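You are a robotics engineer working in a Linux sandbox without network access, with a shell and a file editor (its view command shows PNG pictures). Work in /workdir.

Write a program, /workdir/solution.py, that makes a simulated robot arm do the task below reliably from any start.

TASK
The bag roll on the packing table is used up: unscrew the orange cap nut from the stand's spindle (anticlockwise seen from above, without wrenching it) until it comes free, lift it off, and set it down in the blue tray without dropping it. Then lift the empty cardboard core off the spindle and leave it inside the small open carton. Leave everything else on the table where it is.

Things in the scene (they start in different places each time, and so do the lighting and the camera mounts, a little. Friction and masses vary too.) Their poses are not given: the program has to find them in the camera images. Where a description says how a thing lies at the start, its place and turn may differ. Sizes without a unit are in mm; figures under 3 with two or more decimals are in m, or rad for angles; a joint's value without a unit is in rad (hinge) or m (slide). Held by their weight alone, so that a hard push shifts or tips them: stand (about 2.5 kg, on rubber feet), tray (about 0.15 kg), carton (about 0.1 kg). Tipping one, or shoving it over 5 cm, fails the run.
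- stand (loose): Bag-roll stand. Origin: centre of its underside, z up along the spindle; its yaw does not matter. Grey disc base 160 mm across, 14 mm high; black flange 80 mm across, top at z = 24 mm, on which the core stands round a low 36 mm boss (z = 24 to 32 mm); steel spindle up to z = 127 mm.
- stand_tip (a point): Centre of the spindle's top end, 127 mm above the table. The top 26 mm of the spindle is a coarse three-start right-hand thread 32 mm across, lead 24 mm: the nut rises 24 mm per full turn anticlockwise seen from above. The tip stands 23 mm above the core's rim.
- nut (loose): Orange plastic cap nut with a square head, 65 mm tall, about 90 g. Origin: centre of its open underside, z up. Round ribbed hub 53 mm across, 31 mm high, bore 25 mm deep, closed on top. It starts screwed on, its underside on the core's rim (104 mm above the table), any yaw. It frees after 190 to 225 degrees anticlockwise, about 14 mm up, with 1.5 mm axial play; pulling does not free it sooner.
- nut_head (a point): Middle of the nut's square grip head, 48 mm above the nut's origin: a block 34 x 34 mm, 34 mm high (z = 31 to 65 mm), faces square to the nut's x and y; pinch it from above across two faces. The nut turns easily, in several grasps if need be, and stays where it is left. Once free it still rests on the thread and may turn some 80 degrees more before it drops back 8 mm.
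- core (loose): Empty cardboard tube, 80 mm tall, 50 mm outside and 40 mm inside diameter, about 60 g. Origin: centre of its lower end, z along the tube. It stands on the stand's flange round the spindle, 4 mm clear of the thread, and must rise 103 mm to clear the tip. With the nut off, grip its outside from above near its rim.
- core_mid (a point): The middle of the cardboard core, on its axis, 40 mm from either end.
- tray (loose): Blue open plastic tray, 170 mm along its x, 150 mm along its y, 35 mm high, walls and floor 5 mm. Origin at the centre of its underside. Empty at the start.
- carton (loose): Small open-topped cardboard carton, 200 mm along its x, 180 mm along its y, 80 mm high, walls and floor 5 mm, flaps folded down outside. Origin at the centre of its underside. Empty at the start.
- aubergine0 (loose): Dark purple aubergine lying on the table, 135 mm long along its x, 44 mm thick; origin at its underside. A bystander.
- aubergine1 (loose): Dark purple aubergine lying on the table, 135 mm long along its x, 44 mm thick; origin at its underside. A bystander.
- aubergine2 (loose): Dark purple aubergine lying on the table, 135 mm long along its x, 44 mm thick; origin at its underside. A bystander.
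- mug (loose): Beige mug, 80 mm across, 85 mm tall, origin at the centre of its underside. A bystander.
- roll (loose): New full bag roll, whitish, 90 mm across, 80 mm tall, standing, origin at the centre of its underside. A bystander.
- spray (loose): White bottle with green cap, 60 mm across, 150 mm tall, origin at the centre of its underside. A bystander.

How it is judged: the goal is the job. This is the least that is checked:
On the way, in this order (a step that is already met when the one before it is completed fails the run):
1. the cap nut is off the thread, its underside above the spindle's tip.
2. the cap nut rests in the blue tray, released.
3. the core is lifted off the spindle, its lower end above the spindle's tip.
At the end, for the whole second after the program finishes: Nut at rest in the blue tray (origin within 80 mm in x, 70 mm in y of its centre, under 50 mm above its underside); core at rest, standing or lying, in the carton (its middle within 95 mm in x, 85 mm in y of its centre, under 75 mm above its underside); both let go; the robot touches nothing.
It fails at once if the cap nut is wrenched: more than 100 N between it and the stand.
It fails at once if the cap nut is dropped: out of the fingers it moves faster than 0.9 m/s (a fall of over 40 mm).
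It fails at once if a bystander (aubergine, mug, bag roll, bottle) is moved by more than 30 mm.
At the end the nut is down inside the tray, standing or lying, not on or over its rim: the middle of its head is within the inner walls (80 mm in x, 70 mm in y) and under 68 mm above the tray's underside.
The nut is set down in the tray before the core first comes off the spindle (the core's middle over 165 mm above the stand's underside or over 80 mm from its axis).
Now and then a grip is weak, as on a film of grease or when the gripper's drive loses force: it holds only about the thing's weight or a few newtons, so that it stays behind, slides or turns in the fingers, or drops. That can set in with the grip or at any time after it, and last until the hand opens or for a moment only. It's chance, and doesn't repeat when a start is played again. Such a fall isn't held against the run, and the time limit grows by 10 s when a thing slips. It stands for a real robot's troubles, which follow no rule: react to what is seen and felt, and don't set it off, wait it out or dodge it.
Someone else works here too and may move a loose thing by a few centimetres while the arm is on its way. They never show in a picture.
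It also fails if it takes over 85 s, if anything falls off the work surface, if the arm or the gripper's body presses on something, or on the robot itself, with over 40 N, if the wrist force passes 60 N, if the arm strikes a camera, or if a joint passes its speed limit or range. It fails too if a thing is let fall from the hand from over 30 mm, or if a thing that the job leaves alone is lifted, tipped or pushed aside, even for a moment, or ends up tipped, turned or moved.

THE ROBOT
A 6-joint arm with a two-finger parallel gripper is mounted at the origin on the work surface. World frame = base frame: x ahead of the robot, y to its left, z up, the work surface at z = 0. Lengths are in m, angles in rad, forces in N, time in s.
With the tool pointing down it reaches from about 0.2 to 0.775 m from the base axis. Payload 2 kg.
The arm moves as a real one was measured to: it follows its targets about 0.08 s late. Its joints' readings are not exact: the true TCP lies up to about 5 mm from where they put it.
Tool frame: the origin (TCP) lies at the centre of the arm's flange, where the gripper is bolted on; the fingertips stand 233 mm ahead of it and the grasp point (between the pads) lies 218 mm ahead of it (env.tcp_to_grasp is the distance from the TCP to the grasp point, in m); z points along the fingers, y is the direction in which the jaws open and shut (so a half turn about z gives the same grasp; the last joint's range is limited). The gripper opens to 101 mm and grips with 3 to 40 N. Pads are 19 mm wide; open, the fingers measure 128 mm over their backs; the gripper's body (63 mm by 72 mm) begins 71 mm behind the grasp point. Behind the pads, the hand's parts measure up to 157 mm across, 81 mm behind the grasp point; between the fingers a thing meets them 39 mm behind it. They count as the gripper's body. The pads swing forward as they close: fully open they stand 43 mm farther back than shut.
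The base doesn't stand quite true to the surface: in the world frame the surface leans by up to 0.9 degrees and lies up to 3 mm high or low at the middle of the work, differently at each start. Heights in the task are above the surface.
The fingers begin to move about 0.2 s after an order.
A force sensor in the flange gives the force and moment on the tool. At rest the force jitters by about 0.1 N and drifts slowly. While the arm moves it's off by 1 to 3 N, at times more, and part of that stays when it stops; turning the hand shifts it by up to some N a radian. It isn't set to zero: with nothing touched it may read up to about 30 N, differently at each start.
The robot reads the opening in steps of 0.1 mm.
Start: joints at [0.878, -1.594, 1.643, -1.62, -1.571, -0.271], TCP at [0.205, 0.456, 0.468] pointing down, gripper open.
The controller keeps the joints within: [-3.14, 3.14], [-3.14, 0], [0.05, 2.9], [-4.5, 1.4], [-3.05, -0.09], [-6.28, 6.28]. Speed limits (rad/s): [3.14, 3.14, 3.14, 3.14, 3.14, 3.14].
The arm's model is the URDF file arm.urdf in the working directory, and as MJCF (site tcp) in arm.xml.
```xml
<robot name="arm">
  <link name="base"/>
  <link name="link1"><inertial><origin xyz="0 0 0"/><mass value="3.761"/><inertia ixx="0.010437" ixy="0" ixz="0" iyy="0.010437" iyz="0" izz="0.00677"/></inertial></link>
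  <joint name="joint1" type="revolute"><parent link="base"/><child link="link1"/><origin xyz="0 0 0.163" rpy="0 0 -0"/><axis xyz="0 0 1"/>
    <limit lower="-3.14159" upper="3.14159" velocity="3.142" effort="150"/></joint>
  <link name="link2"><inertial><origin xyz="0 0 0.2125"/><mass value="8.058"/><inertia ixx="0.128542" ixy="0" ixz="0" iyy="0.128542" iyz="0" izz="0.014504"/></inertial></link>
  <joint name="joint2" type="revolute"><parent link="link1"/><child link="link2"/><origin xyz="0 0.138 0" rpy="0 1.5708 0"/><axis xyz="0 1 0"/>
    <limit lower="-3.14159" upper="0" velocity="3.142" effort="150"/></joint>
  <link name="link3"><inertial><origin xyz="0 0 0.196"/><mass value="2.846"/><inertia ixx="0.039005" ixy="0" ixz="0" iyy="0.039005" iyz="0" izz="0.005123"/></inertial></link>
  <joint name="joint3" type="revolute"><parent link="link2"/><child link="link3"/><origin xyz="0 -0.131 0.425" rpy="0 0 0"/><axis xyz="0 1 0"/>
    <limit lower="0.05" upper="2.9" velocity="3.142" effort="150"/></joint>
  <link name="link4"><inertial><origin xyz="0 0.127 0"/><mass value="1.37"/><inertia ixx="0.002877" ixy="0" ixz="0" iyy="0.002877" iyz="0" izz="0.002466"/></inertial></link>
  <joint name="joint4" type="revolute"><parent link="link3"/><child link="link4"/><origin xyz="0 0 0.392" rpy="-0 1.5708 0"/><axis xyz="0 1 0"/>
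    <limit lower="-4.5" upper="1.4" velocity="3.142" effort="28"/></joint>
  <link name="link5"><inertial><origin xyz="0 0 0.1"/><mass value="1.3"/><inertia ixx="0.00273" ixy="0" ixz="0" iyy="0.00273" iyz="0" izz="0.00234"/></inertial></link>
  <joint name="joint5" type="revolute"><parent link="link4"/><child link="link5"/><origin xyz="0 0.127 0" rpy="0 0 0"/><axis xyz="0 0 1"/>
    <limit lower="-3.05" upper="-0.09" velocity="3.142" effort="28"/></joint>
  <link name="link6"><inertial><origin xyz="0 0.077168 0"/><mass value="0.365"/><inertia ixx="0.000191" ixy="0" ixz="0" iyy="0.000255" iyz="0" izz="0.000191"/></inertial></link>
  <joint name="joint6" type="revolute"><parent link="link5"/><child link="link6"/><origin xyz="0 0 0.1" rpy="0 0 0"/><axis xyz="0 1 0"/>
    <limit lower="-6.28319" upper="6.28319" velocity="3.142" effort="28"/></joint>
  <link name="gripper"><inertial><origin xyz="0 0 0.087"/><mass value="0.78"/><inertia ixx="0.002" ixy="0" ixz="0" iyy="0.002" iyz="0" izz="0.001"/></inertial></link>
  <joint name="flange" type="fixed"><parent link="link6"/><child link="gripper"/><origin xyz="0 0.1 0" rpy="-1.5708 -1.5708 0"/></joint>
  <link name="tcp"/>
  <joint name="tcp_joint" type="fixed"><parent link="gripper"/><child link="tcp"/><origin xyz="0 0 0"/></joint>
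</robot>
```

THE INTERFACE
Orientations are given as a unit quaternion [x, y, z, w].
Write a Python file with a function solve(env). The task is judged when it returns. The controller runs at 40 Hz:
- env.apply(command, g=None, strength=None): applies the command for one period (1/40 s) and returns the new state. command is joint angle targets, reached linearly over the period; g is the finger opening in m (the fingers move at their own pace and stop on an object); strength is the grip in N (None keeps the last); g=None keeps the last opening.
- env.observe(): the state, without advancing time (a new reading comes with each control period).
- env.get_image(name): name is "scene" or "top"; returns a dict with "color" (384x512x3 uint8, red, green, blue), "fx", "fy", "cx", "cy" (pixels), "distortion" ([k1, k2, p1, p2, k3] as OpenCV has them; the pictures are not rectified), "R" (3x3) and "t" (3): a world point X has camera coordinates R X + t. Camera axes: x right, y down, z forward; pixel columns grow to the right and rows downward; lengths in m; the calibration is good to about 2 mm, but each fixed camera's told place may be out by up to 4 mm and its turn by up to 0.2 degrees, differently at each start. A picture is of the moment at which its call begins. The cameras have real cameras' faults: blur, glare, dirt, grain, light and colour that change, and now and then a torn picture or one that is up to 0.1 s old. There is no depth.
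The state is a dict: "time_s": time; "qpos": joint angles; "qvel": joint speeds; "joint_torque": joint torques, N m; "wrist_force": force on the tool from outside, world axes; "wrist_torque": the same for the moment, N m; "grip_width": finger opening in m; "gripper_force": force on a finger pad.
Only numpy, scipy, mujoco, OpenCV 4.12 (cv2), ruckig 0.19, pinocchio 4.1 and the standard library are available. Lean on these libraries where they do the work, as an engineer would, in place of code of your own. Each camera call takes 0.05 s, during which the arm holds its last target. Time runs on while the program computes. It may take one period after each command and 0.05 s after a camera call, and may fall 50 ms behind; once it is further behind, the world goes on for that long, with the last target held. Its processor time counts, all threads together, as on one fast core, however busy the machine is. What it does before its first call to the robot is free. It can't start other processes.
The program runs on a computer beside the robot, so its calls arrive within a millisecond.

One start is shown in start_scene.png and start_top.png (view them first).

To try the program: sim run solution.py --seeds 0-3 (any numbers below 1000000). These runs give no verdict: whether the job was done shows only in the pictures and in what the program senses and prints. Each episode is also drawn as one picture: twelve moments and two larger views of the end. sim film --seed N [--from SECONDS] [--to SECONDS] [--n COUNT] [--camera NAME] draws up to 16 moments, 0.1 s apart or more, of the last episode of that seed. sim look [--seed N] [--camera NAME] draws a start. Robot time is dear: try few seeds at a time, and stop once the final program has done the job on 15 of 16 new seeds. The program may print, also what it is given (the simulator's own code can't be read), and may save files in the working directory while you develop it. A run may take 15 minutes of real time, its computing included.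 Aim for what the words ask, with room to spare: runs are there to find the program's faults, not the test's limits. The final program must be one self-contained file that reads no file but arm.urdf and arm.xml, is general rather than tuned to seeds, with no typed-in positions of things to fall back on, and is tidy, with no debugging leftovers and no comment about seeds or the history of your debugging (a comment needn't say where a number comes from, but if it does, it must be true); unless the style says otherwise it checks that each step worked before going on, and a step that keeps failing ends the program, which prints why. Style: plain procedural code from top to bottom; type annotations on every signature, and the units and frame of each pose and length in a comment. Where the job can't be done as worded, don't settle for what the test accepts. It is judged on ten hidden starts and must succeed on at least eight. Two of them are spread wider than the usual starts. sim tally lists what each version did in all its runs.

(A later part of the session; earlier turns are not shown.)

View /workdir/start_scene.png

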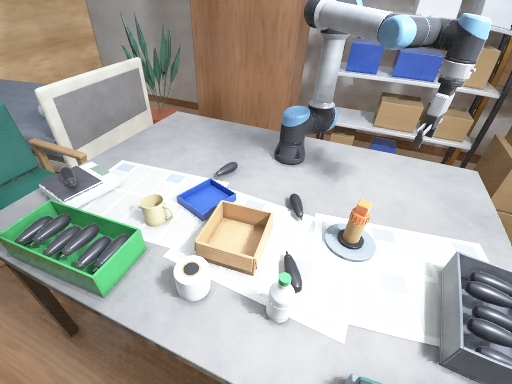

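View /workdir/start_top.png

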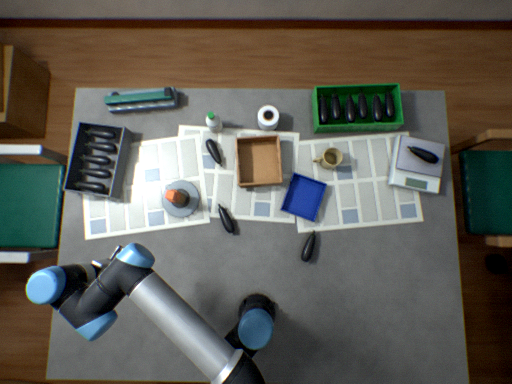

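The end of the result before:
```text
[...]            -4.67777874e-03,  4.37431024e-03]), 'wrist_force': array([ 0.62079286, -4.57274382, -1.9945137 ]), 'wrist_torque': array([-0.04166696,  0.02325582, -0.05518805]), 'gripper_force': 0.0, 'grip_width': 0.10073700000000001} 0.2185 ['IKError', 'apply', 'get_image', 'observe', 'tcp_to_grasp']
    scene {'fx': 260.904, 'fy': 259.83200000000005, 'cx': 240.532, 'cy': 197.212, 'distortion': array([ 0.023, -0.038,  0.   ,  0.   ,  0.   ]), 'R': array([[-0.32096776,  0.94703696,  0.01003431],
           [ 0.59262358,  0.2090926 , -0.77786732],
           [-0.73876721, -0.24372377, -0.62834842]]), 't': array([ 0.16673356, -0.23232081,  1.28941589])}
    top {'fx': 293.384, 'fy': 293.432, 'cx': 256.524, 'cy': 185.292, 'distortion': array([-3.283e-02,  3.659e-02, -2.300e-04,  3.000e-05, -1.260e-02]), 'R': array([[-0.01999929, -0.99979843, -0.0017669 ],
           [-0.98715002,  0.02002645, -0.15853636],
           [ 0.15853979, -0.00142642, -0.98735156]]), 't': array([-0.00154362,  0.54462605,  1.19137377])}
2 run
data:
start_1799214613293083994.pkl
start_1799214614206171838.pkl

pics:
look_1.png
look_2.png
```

```bash
cd /workdir; python -c "
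import cv2
print(cv2.imread('pics/look_1.png').shape,cv2.imread('pics/look_2.png').shape)"
sim look --seed 3 --camera foo
for s in 0 1 3 4 5 6 7 8 9 10 11; do sim look --seed $s --camera top >/dev/null; cp pics/look_$s.png data/top_$s.png; done; cp pics/look_2.png data/top_2.png
for s in 0 1 2 3 4 5 6 7 8 9 10 11; do sim look --seed $s --camera scene >/dev/null; cp pics/look_$s.png data/scene_$s.png; done
python -c "
import cv2,numpy as np
for c in ('top','scene'):
  im=[cv2.imread(f'data/{c}_{s}.png') for s in range(12)]
  print(im[0].shape)
  cv2.imwrite(f'pics/all_{c}.png',np.vstack([np.hstack(im[i*4:i*4+4]) for i in range(3)]))
"; sim look --seed 1
```

View /workdir/pics/all_top.png

View /workdir/pics/all_scene.png

View /workdir/pics/look_1.png

```text
(384, 512, 3) (384, 512, 3)
picture: /workdir/pics/look_27.png
refused: cameras: scene, top
cp: cannot stat 'pics/look_0.png': No such file or directory
cp: cannot stat 'pics/look_3.png': No such file or directory
cp: cannot stat 'pics/look_0.png': No such file or directory
cp: cannot stat 'pics/look_3.png': No such file or directory
[ WARN:0@0.007] global loadsave.cpp:275 findDecoder imread_('data/top_0.png'): can't open/read file: check file path/integrity
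[ WARN:0@0.018] global loadsave.cpp:275 findDecoder imread_('data/top_3.png'): can't open/read file: check file path/integrity
Traceback (most recent call last):
  File "<string>", line 5, in <module>
    print(im[0].shape)
          ^^^^^^^^^^^
AttributeError: 'NoneType' object has no attribute 'shape'
```

```text
The path /workdir/pics/all_top.png does not exist. Please provide a valid path.
```

```text
The path /workdir/pics/all_scene.png does not exist. Please provide a valid path.
```

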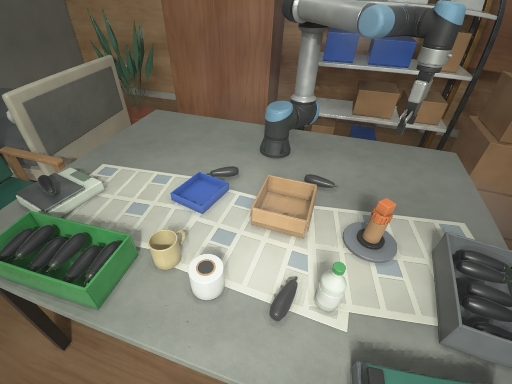

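```bash
cd /workdir; rm data/*.png; ls pics; python -c "
import cv2,numpy as np
for c,ids in (('top',[4,5,2]+list(range(6,15))),('scene',range(15,27))):
  im=[cv2.imread(f'pics/look_{s}.png') for s in ids]
  cv2.imwrite(f'pics/all_{c}.png',np.vstack([np.hstack(im[i*4:i*4+4]) for i in range(3)]))
"
```

View /workdir/pics/all_top.png

View /workdir/pics/all_scene.png

```text
look_1.png
look_10.png
look_11.png
look_12.png
look_13.png
look_14.png
look_15.png
look_16.png
look_17.png
look_18.png
look_19.png
look_2.png
look_20.png
look_21.png
look_22.png
look_23.png
look_24.png
look_25.png
look_26.png
look_27.png
look_4.png
look_5.png
look_6.png
look_7.png
look_8.png
look_9.png
```

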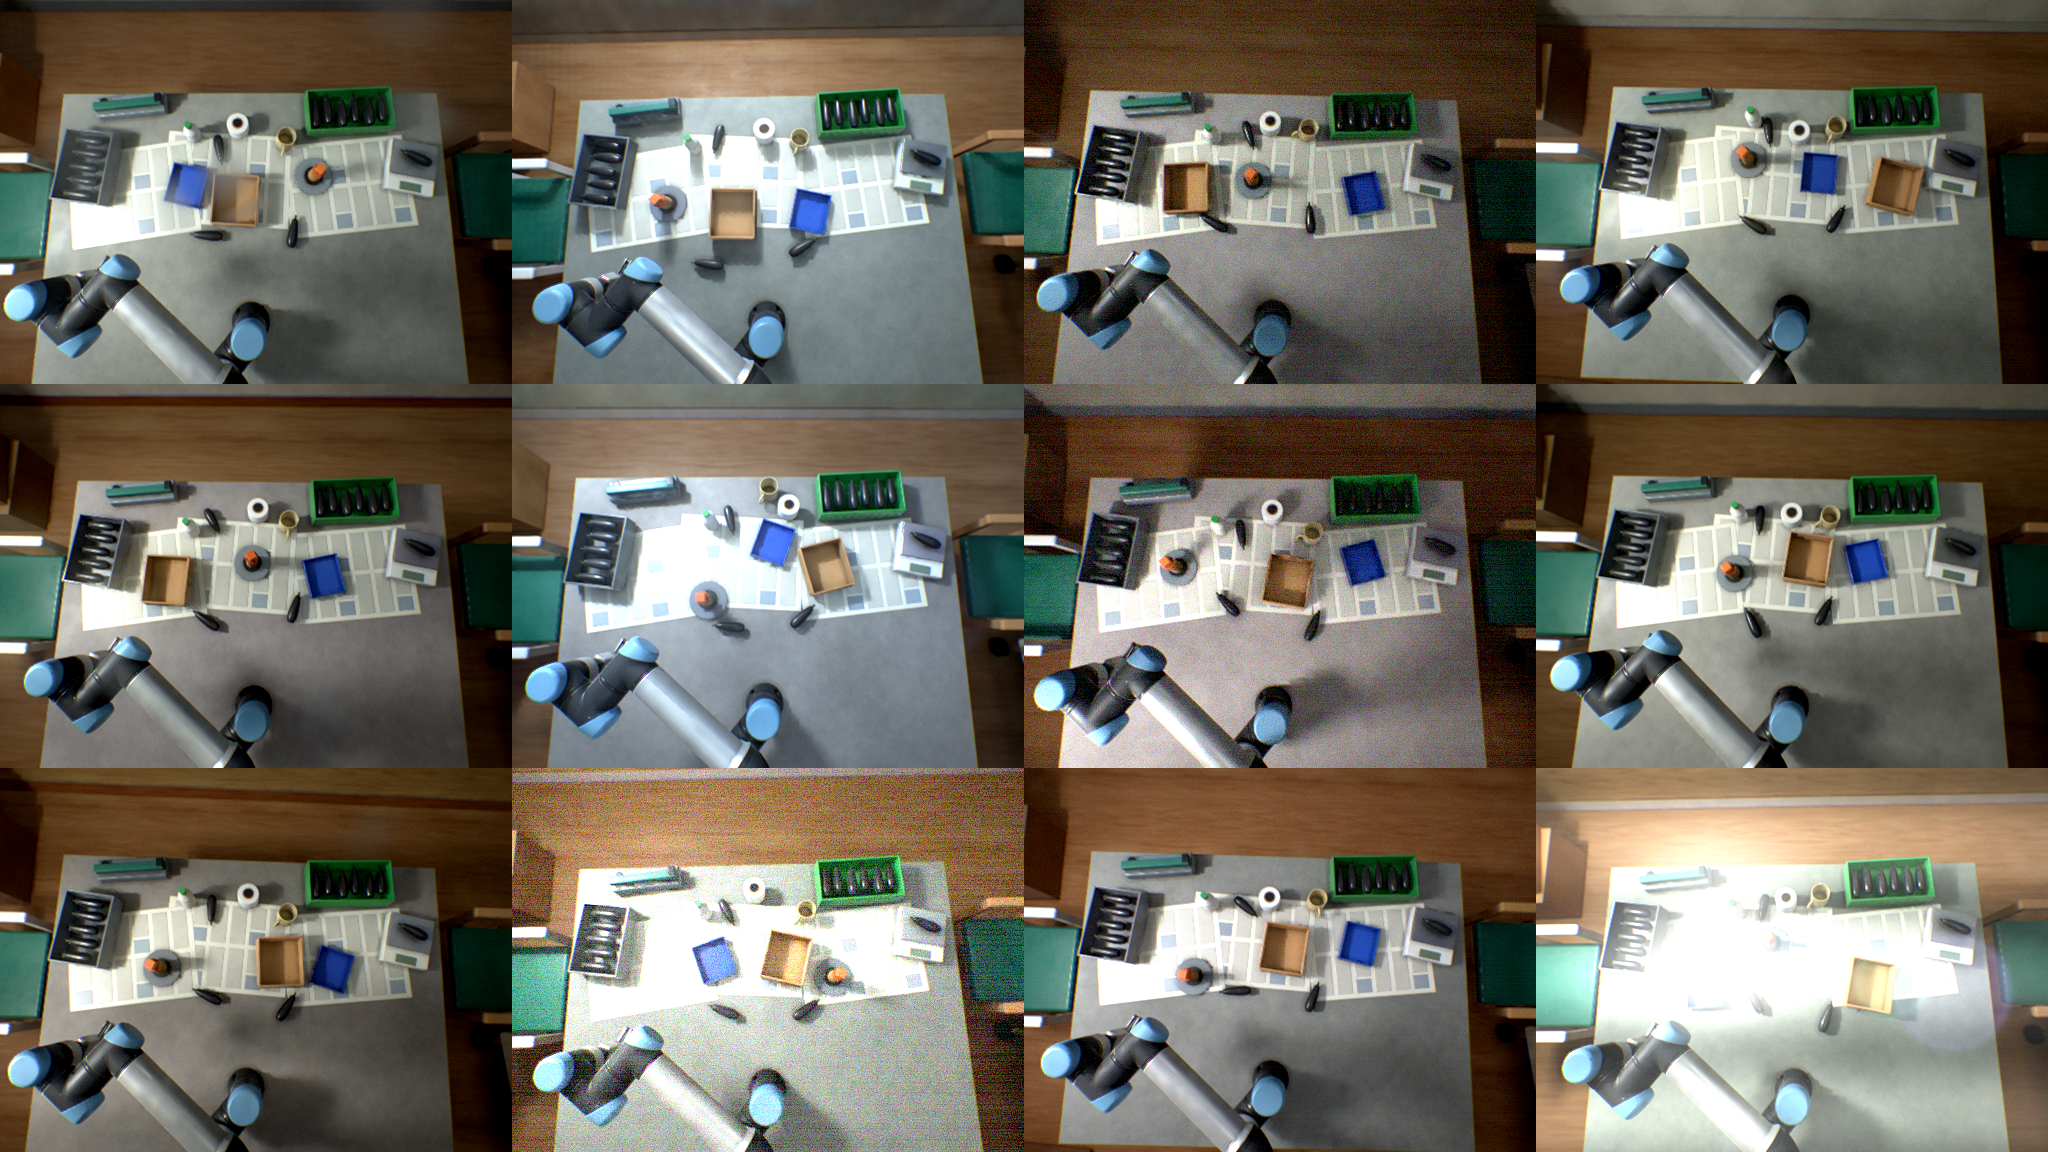

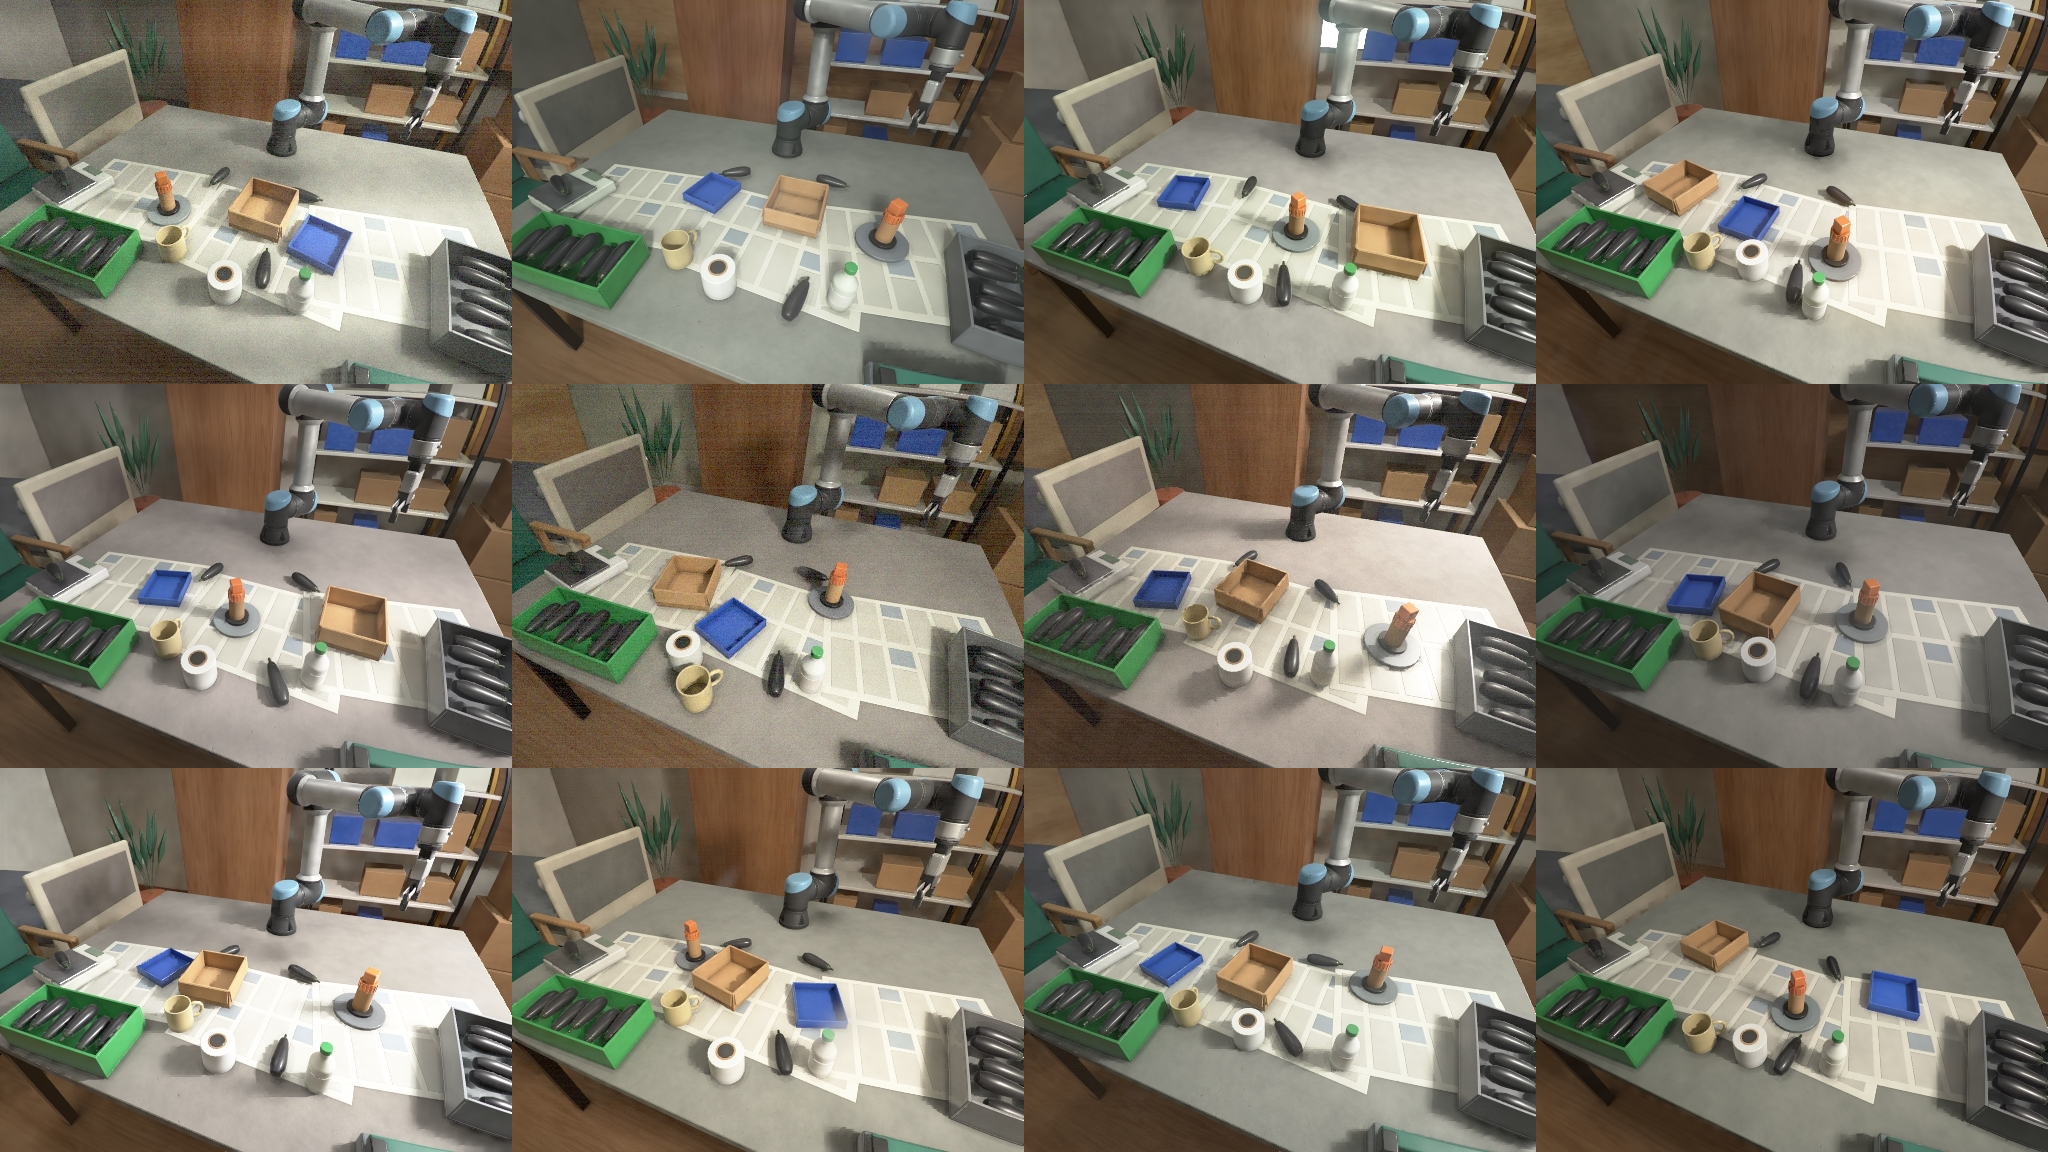

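```bash
cd /workdir; sed -i '/print/d' dev/grab.py; i=0; for f in data/start_*.pkl; do mv $f data/s$i.pkl; i=$((i+1)); done
for s in $(seq 2 19); do sim run dev/grab.py --seeds $s >/dev/null; mv data/start_*.pkl data/s$s.pkl; done; ls data pics | head -60
cat > dev/zoom.py <<'E'
import pickle,cv2,numpy as np
rows=[]
for s in range(20):
    st,ims=pickle.load(open(f'data/s{s}.pkl','rb'))
    rows.append([np.mean([i['color'] for i in ims[c]],0).astype(np.uint8)[:,:,::-1] for c in ('top','scene')])
    if s<3:
      for c in ims: i=ims[c][0]; print(c,-i['R'].T@i['t'])
cv2.imwrite('pics/a.png',np.vstack([np.hstack([r[0][70:290] for r in rows[i*4:i*4+4]]) for i in range(5)]))
cv2.imwrite('pics/b.png',np.vstack([np.hstack([r[1][110:330] for r in rows[i*4:i*4+4]]) for i in range(5)]))
E
python dev/zoom.py
```

View /workdir/pics/a.png

View /workdir/pics/b.png

```text
data:
s0.pkl
s1.pkl
s10.pkl
s11.pkl
s12.pkl
s13.pkl
s14.pkl
s15.pkl
s16.pkl
s17.pkl
s18.pkl
s19.pkl
s2.pkl
s3.pkl
s4.pkl
s5.pkl
s6.pkl
s7.pkl
s8.pkl
s9.pkl

pics:
all_scene.png
all_top.png
look_1.png
look_10.png
look_11.png
look_12.png
look_13.png
look_14.png
look_15.png
look_16.png
look_17.png
look_18.png
look_19.png
look_2.png
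look_20.png
look_21.png
look_22.png
look_23.png
look_24.png
look_25.png
look_26.png
look_27.png
look_4.png
look_5.png
look_6.png
look_7.png
look_8.png
look_9.png
scene [1.14377307 0.20493502 0.62781462]
top [ 0.3487166  -0.01075084  1.26264505]
scene [1.13418544 0.22077281 0.67669601]
top [ 0.34839429 -0.03196247  1.24042721]
scene [1.15220525 0.22407381 0.66351211]
top [ 0.33938338 -0.00702123  1.26258589]
```

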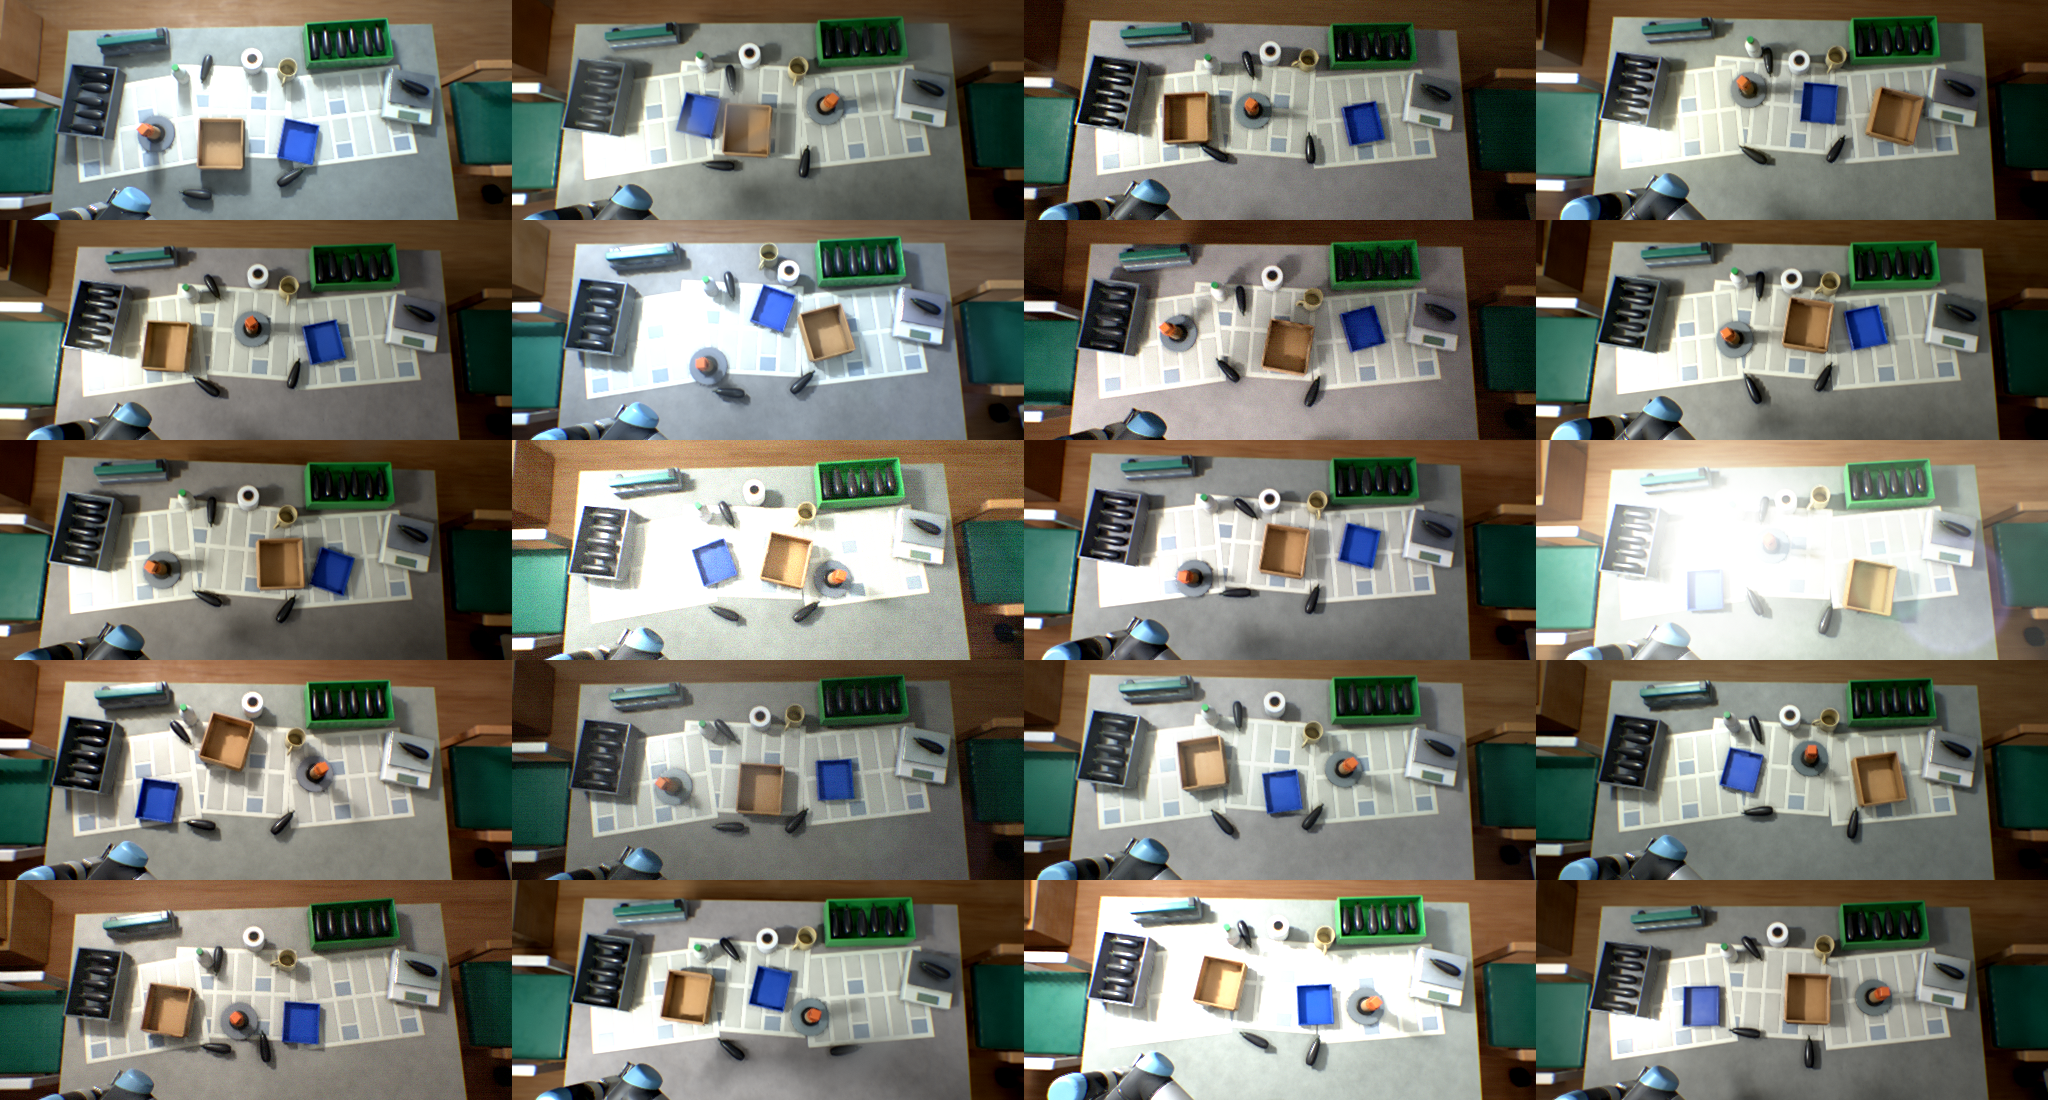

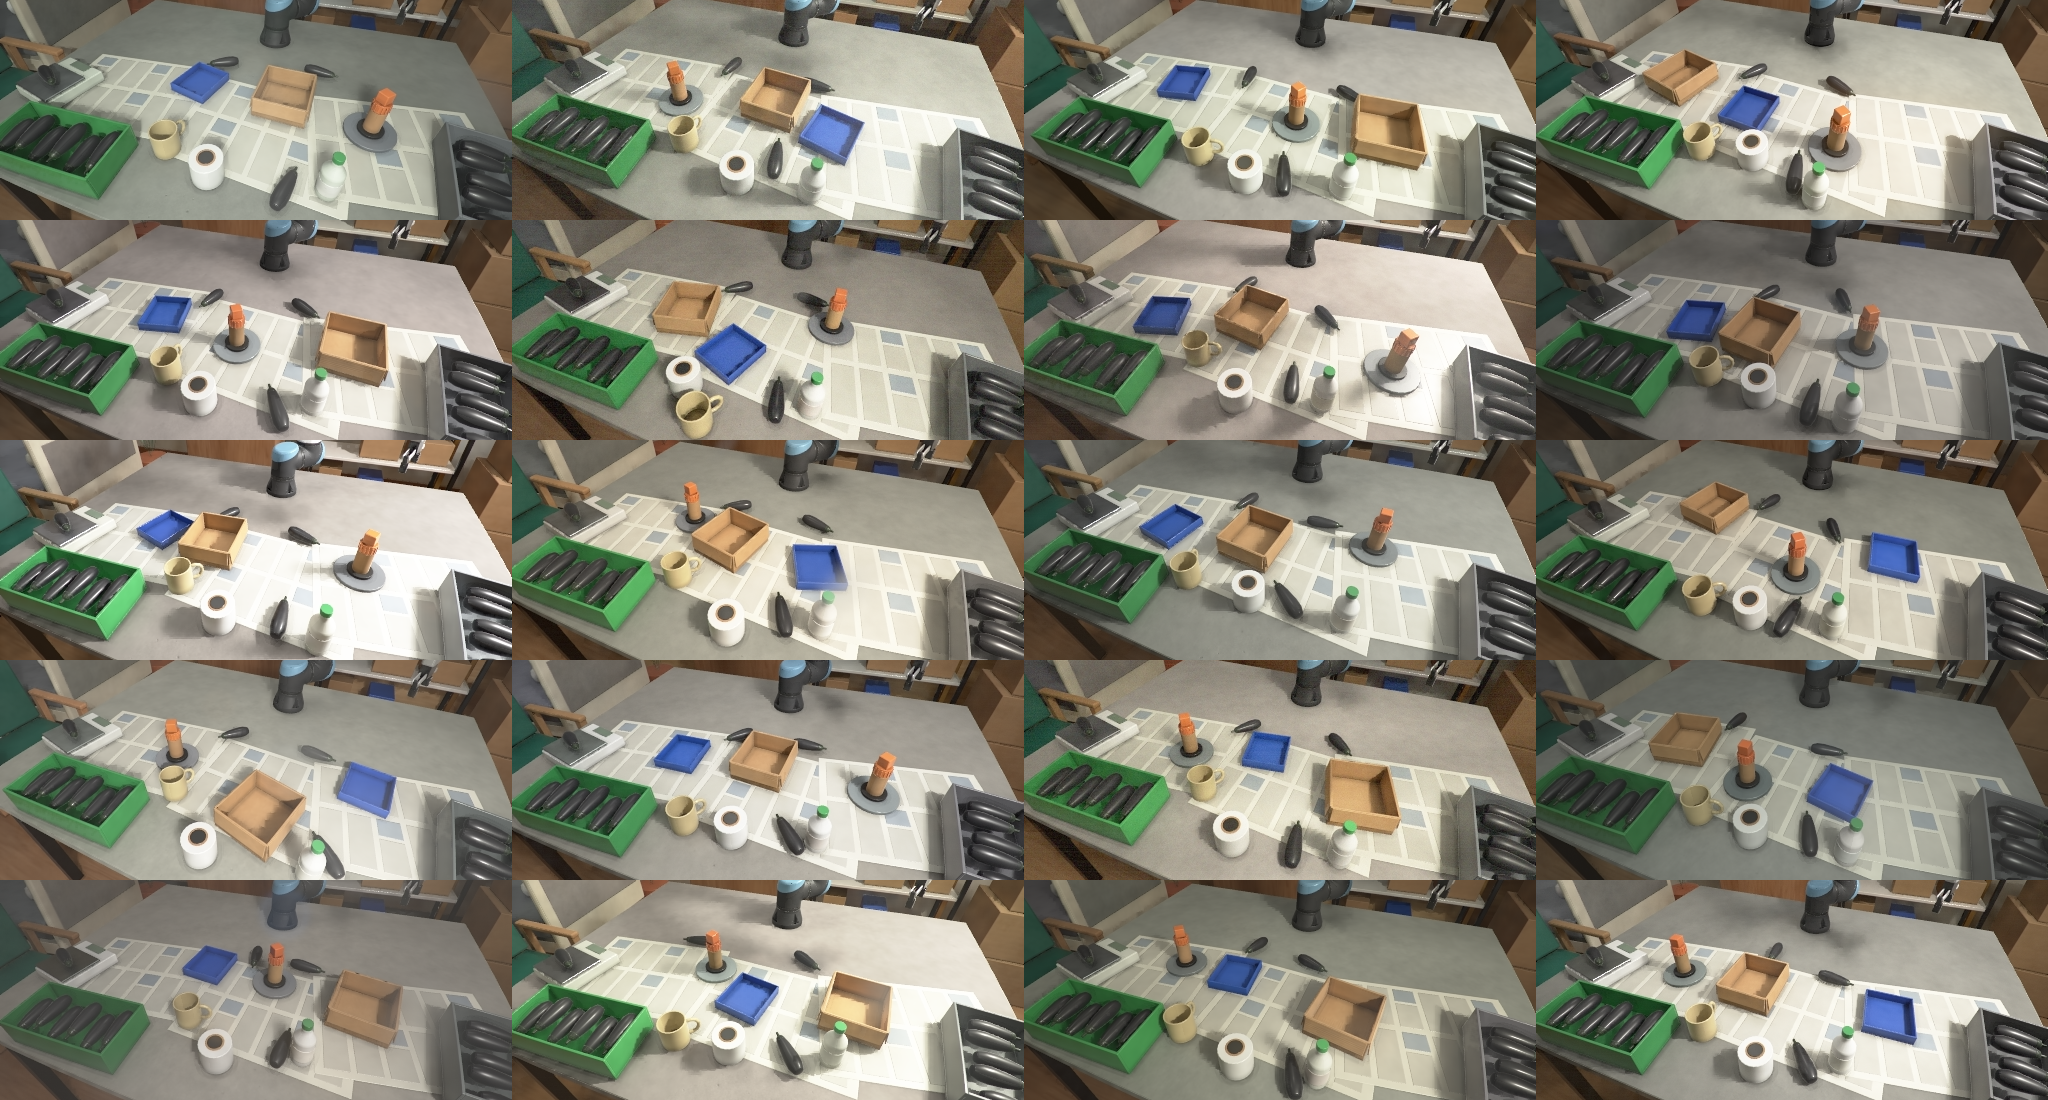

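```bash
cd /workdir; mv data/s0.pkl data/t; mv data/s1.pkl data/s0.pkl; mv data/t data/s1.pkl
cat > dev/feat.py <<'E'
import pickle,cv2,numpy as np
def proj(c,P):
    return cv2.projectPoints(np.array(P,float).reshape(-1,3),cv2.Rodrigues(c['R'])[0],c['t'],np.array([[c['fx'],0,c['cx']],[0,c['fy'],c['cy']],[0,0,1]]),c['distortion'])[0].reshape(-1,2)
top=[(317,103),(149,130),(228,105),(208,82),(250,104),(193,144),(146,108),(193,116),(156,126),(324,137),(164,136),(236,103),(319,109),(150,124),(325,104),(275,92),(213,137),(302,135),(347,123),(344,114)]
T=[];F=[]
for s in range(20):
    st,ims=pickle.load(open(f'data/s{s}.pkl','rb'))
    c=ims['top'][0];o=-c['R'].T@c['t'];d=c['R'].T@np.array([(top[s][0]-c['cx'])/c['fx'],(top[s][1]+70-c['cy'])/c['fy'],1]);P=o+d*(.15-o[2])/d[2]
    t=[];f=[];out=''
    for n in ('top','scene'):
        im=np.mean([i['color'] for i in ims[n]],0).astype(np.float32)
        m=np.zeros(im.shape[:2],np.uint8);cv2.fillConvexPoly(m,proj(ims[n][0],[[.2,-.5,0],[.2,.5,0],[.8,.5,0],[.8,-.5,0]]).astype(np.int32),1)
        px=im[(m>0)&(im.max(2)<235)]; g=np.median(px/px.mean(1,keepdims=True).clip(1),0)
        u,v=proj(ims[n][0],P)[0].round().astype(int)
        t.append(cv2.resize(im[v-18:v+32,u-25:u+25].astype(np.uint8)[:,:,::-1],None,fx=5,fy=5,interpolation=cv2.INTER_CUBIC))
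        w=cv2.GaussianBlur(im/g,(0,0),.7); R,G,B=w.transpose(2,0,1)
        warm=(R-B)/(w.max(2)+15); hue=(R-G)/np.maximum(R-B,8)
        out+=f' {n} g{g.round(2)} nut {w[v,u].round()} {warm[v,u]:.2f} {hue[v,u]:.2f}'
        vis=np.dstack([np.clip(-warm*3,0,1),np.clip(warm*3,0,1)*np.clip((.7-hue)/.2,0,1),np.clip(warm*3,0,1)])
        f.append((vis*255).astype(np.uint8)[(90 if n=='top' else 130):(270 if n=='top' else 310),100:440])
    print(s,P.round(3),out)
    T.append(np.hstack(t));F.append(np.hstack(f))
cv2.imwrite('pics/a.png',np.vstack([np.hstack(T[i*4:i*4+4]) for i in range(5)]))
F.append(F[0]*0)
cv2.imwrite('pics/b.png',np.vstack([np.hstack(F[i*3:i*3+3]) for i in range(7)]))
E
python dev/feat.py
```

View /workdir/pics/a.png

View /workdir/pics/b.png

```text
0 [ 0.573 -0.255  0.15 ]  top g[1.   1.03 0.97] nut [171.  83.  36.] 0.73 0.65 scene g[1.03 1.03 0.94] nut [197. 149. 126.] 0.34 0.68
1 [0.479 0.399 0.15 ]  top g[0.93 1.03 1.04] nut [144.  79.  58.] 0.54 0.76 scene g[1.02 1.03 0.95] nut [175. 116.  89.] 0.45 0.69
2 [0.567 0.087 0.15 ]  top g[1.01 1.02 0.96] nut [204. 112.  58.] 0.67 0.63 scene g[1.03 1.03 0.94] nut [201. 133.  89.] 0.52 0.60
3 [0.634 0.194 0.15 ]  top g[1.   1.03 0.96] nut [211. 116.  61.] 0.67 0.63 scene g[1.04 1.02 0.93] nut [153.  95.  61.] 0.54 0.63
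4 [0.575 0.019 0.15 ]  top g[1.02 1.02 0.96] nut [196.  96.  48.] 0.70 0.68 scene g[1.04 1.01 0.95] nut [222. 135.  92.] 0.55 0.67
5 [0.413 0.217 0.15 ]  top g[0.93 1.   1.06] nut [180. 109.  88.] 0.47 0.77 scene g[1.05 1.02 0.93] nut [176. 112.  83.] 0.49 0.68
6 [0.557 0.396 0.15 ]  top g[1.04 1.   0.96] nut [145.  77.  45.] 0.62 0.68 scene g[1.06 1.01 0.93] nut [154. 129. 122.] 0.19 0.78
7 [0.513 0.239 0.15 ]  top g[1.02 1.03 0.95] nut [121.  59.  26.] 0.69 0.66 scene g[1.04 1.01 0.95] nut [118.  81.  66.] 0.40 0.70
8 [0.476 0.347 0.15 ]  top g[1.04 1.02 0.94] nut [94. 49. 23.] 0.65 0.63 scene g[1.04 1.   0.95] nut [218. 203. 195.] 0.10 0.66
9 [ 0.445 -0.272  0.15 ]  top g[1.   1.02 0.97] nut [254. 182. 114.] 0.52 0.52 scene g[1.05 1.02 0.92] nut [222. 136.  85.] 0.58 0.63
10 [0.421 0.322 0.15 ]  top g[1.01 1.01 0.98] nut [103.  45.  25.] 0.66 0.74 scene g[1.03 1.02 0.95] nut [147. 122. 113.] 0.21 0.75
11 [0.573 0.076 0.15 ]  top g[0.99 1.03 0.98] nut [240. 218. 230.] 0.04 2.10 scene g[1.05 1.02 0.93] nut [194. 138. 114.] 0.38 0.71
12 [ 0.551 -0.261  0.15 ]  top g[1.03 1.01 0.95] nut [181.  96.  51.] 0.66 0.66 scene g[1.03 1.02 0.95] nut [206. 137.  99.] 0.49 0.64
13 [0.495 0.395 0.15 ]  top g[1.   1.02 0.97] nut [213. 142. 115.] 0.43 0.72 scene g[1.03 1.01 0.95] nut [150.  90.  58.] 0.56 0.65
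14 [ 0.556 -0.283  0.15 ]  top g[1.   1.02 0.98] nut [214. 115.  64.] 0.66 0.66 scene g[1.06 1.02 0.92] nut [208. 128.  82.] 0.57 0.63
15 [ 0.605 -0.072  0.15 ]  top g[1.   1.03 0.97] nut [207. 102.  60.] 0.66 0.72 scene g[1.02 1.03 0.95] nut [184. 105.  72.] 0.56 0.71
16 [0.457 0.161 0.15 ]  top g[1.04 1.01 0.94] nut [224. 227. 226.] -0.01 -0.28 scene g[1.05 1.01 0.94] nut [136. 136. 137.] -0.00 0.08
17 [ 0.444 -0.169  0.15 ]  top g[1.01 1.02 0.98] nut [207. 100.  54.] 0.69 0.70 scene g[1.05 1.02 0.93] nut [214. 139. 102.] 0.49 0.67
18 [ 0.482 -0.349  0.15 ]  top g[0.99 1.02 0.98] nut [255. 142.  87.] 0.62 0.67 scene g[1.05 1.03 0.91] nut [173. 116.  89.] 0.45 0.68
19 [ 0.54 -0.36  0.15]  top g[1.02 1.02 0.96] nut [180.  91.  64.] 0.59 0.76 scene g[1.03 1.02 0.95] nut [210. 134.  99.] 0.49 0.69
```

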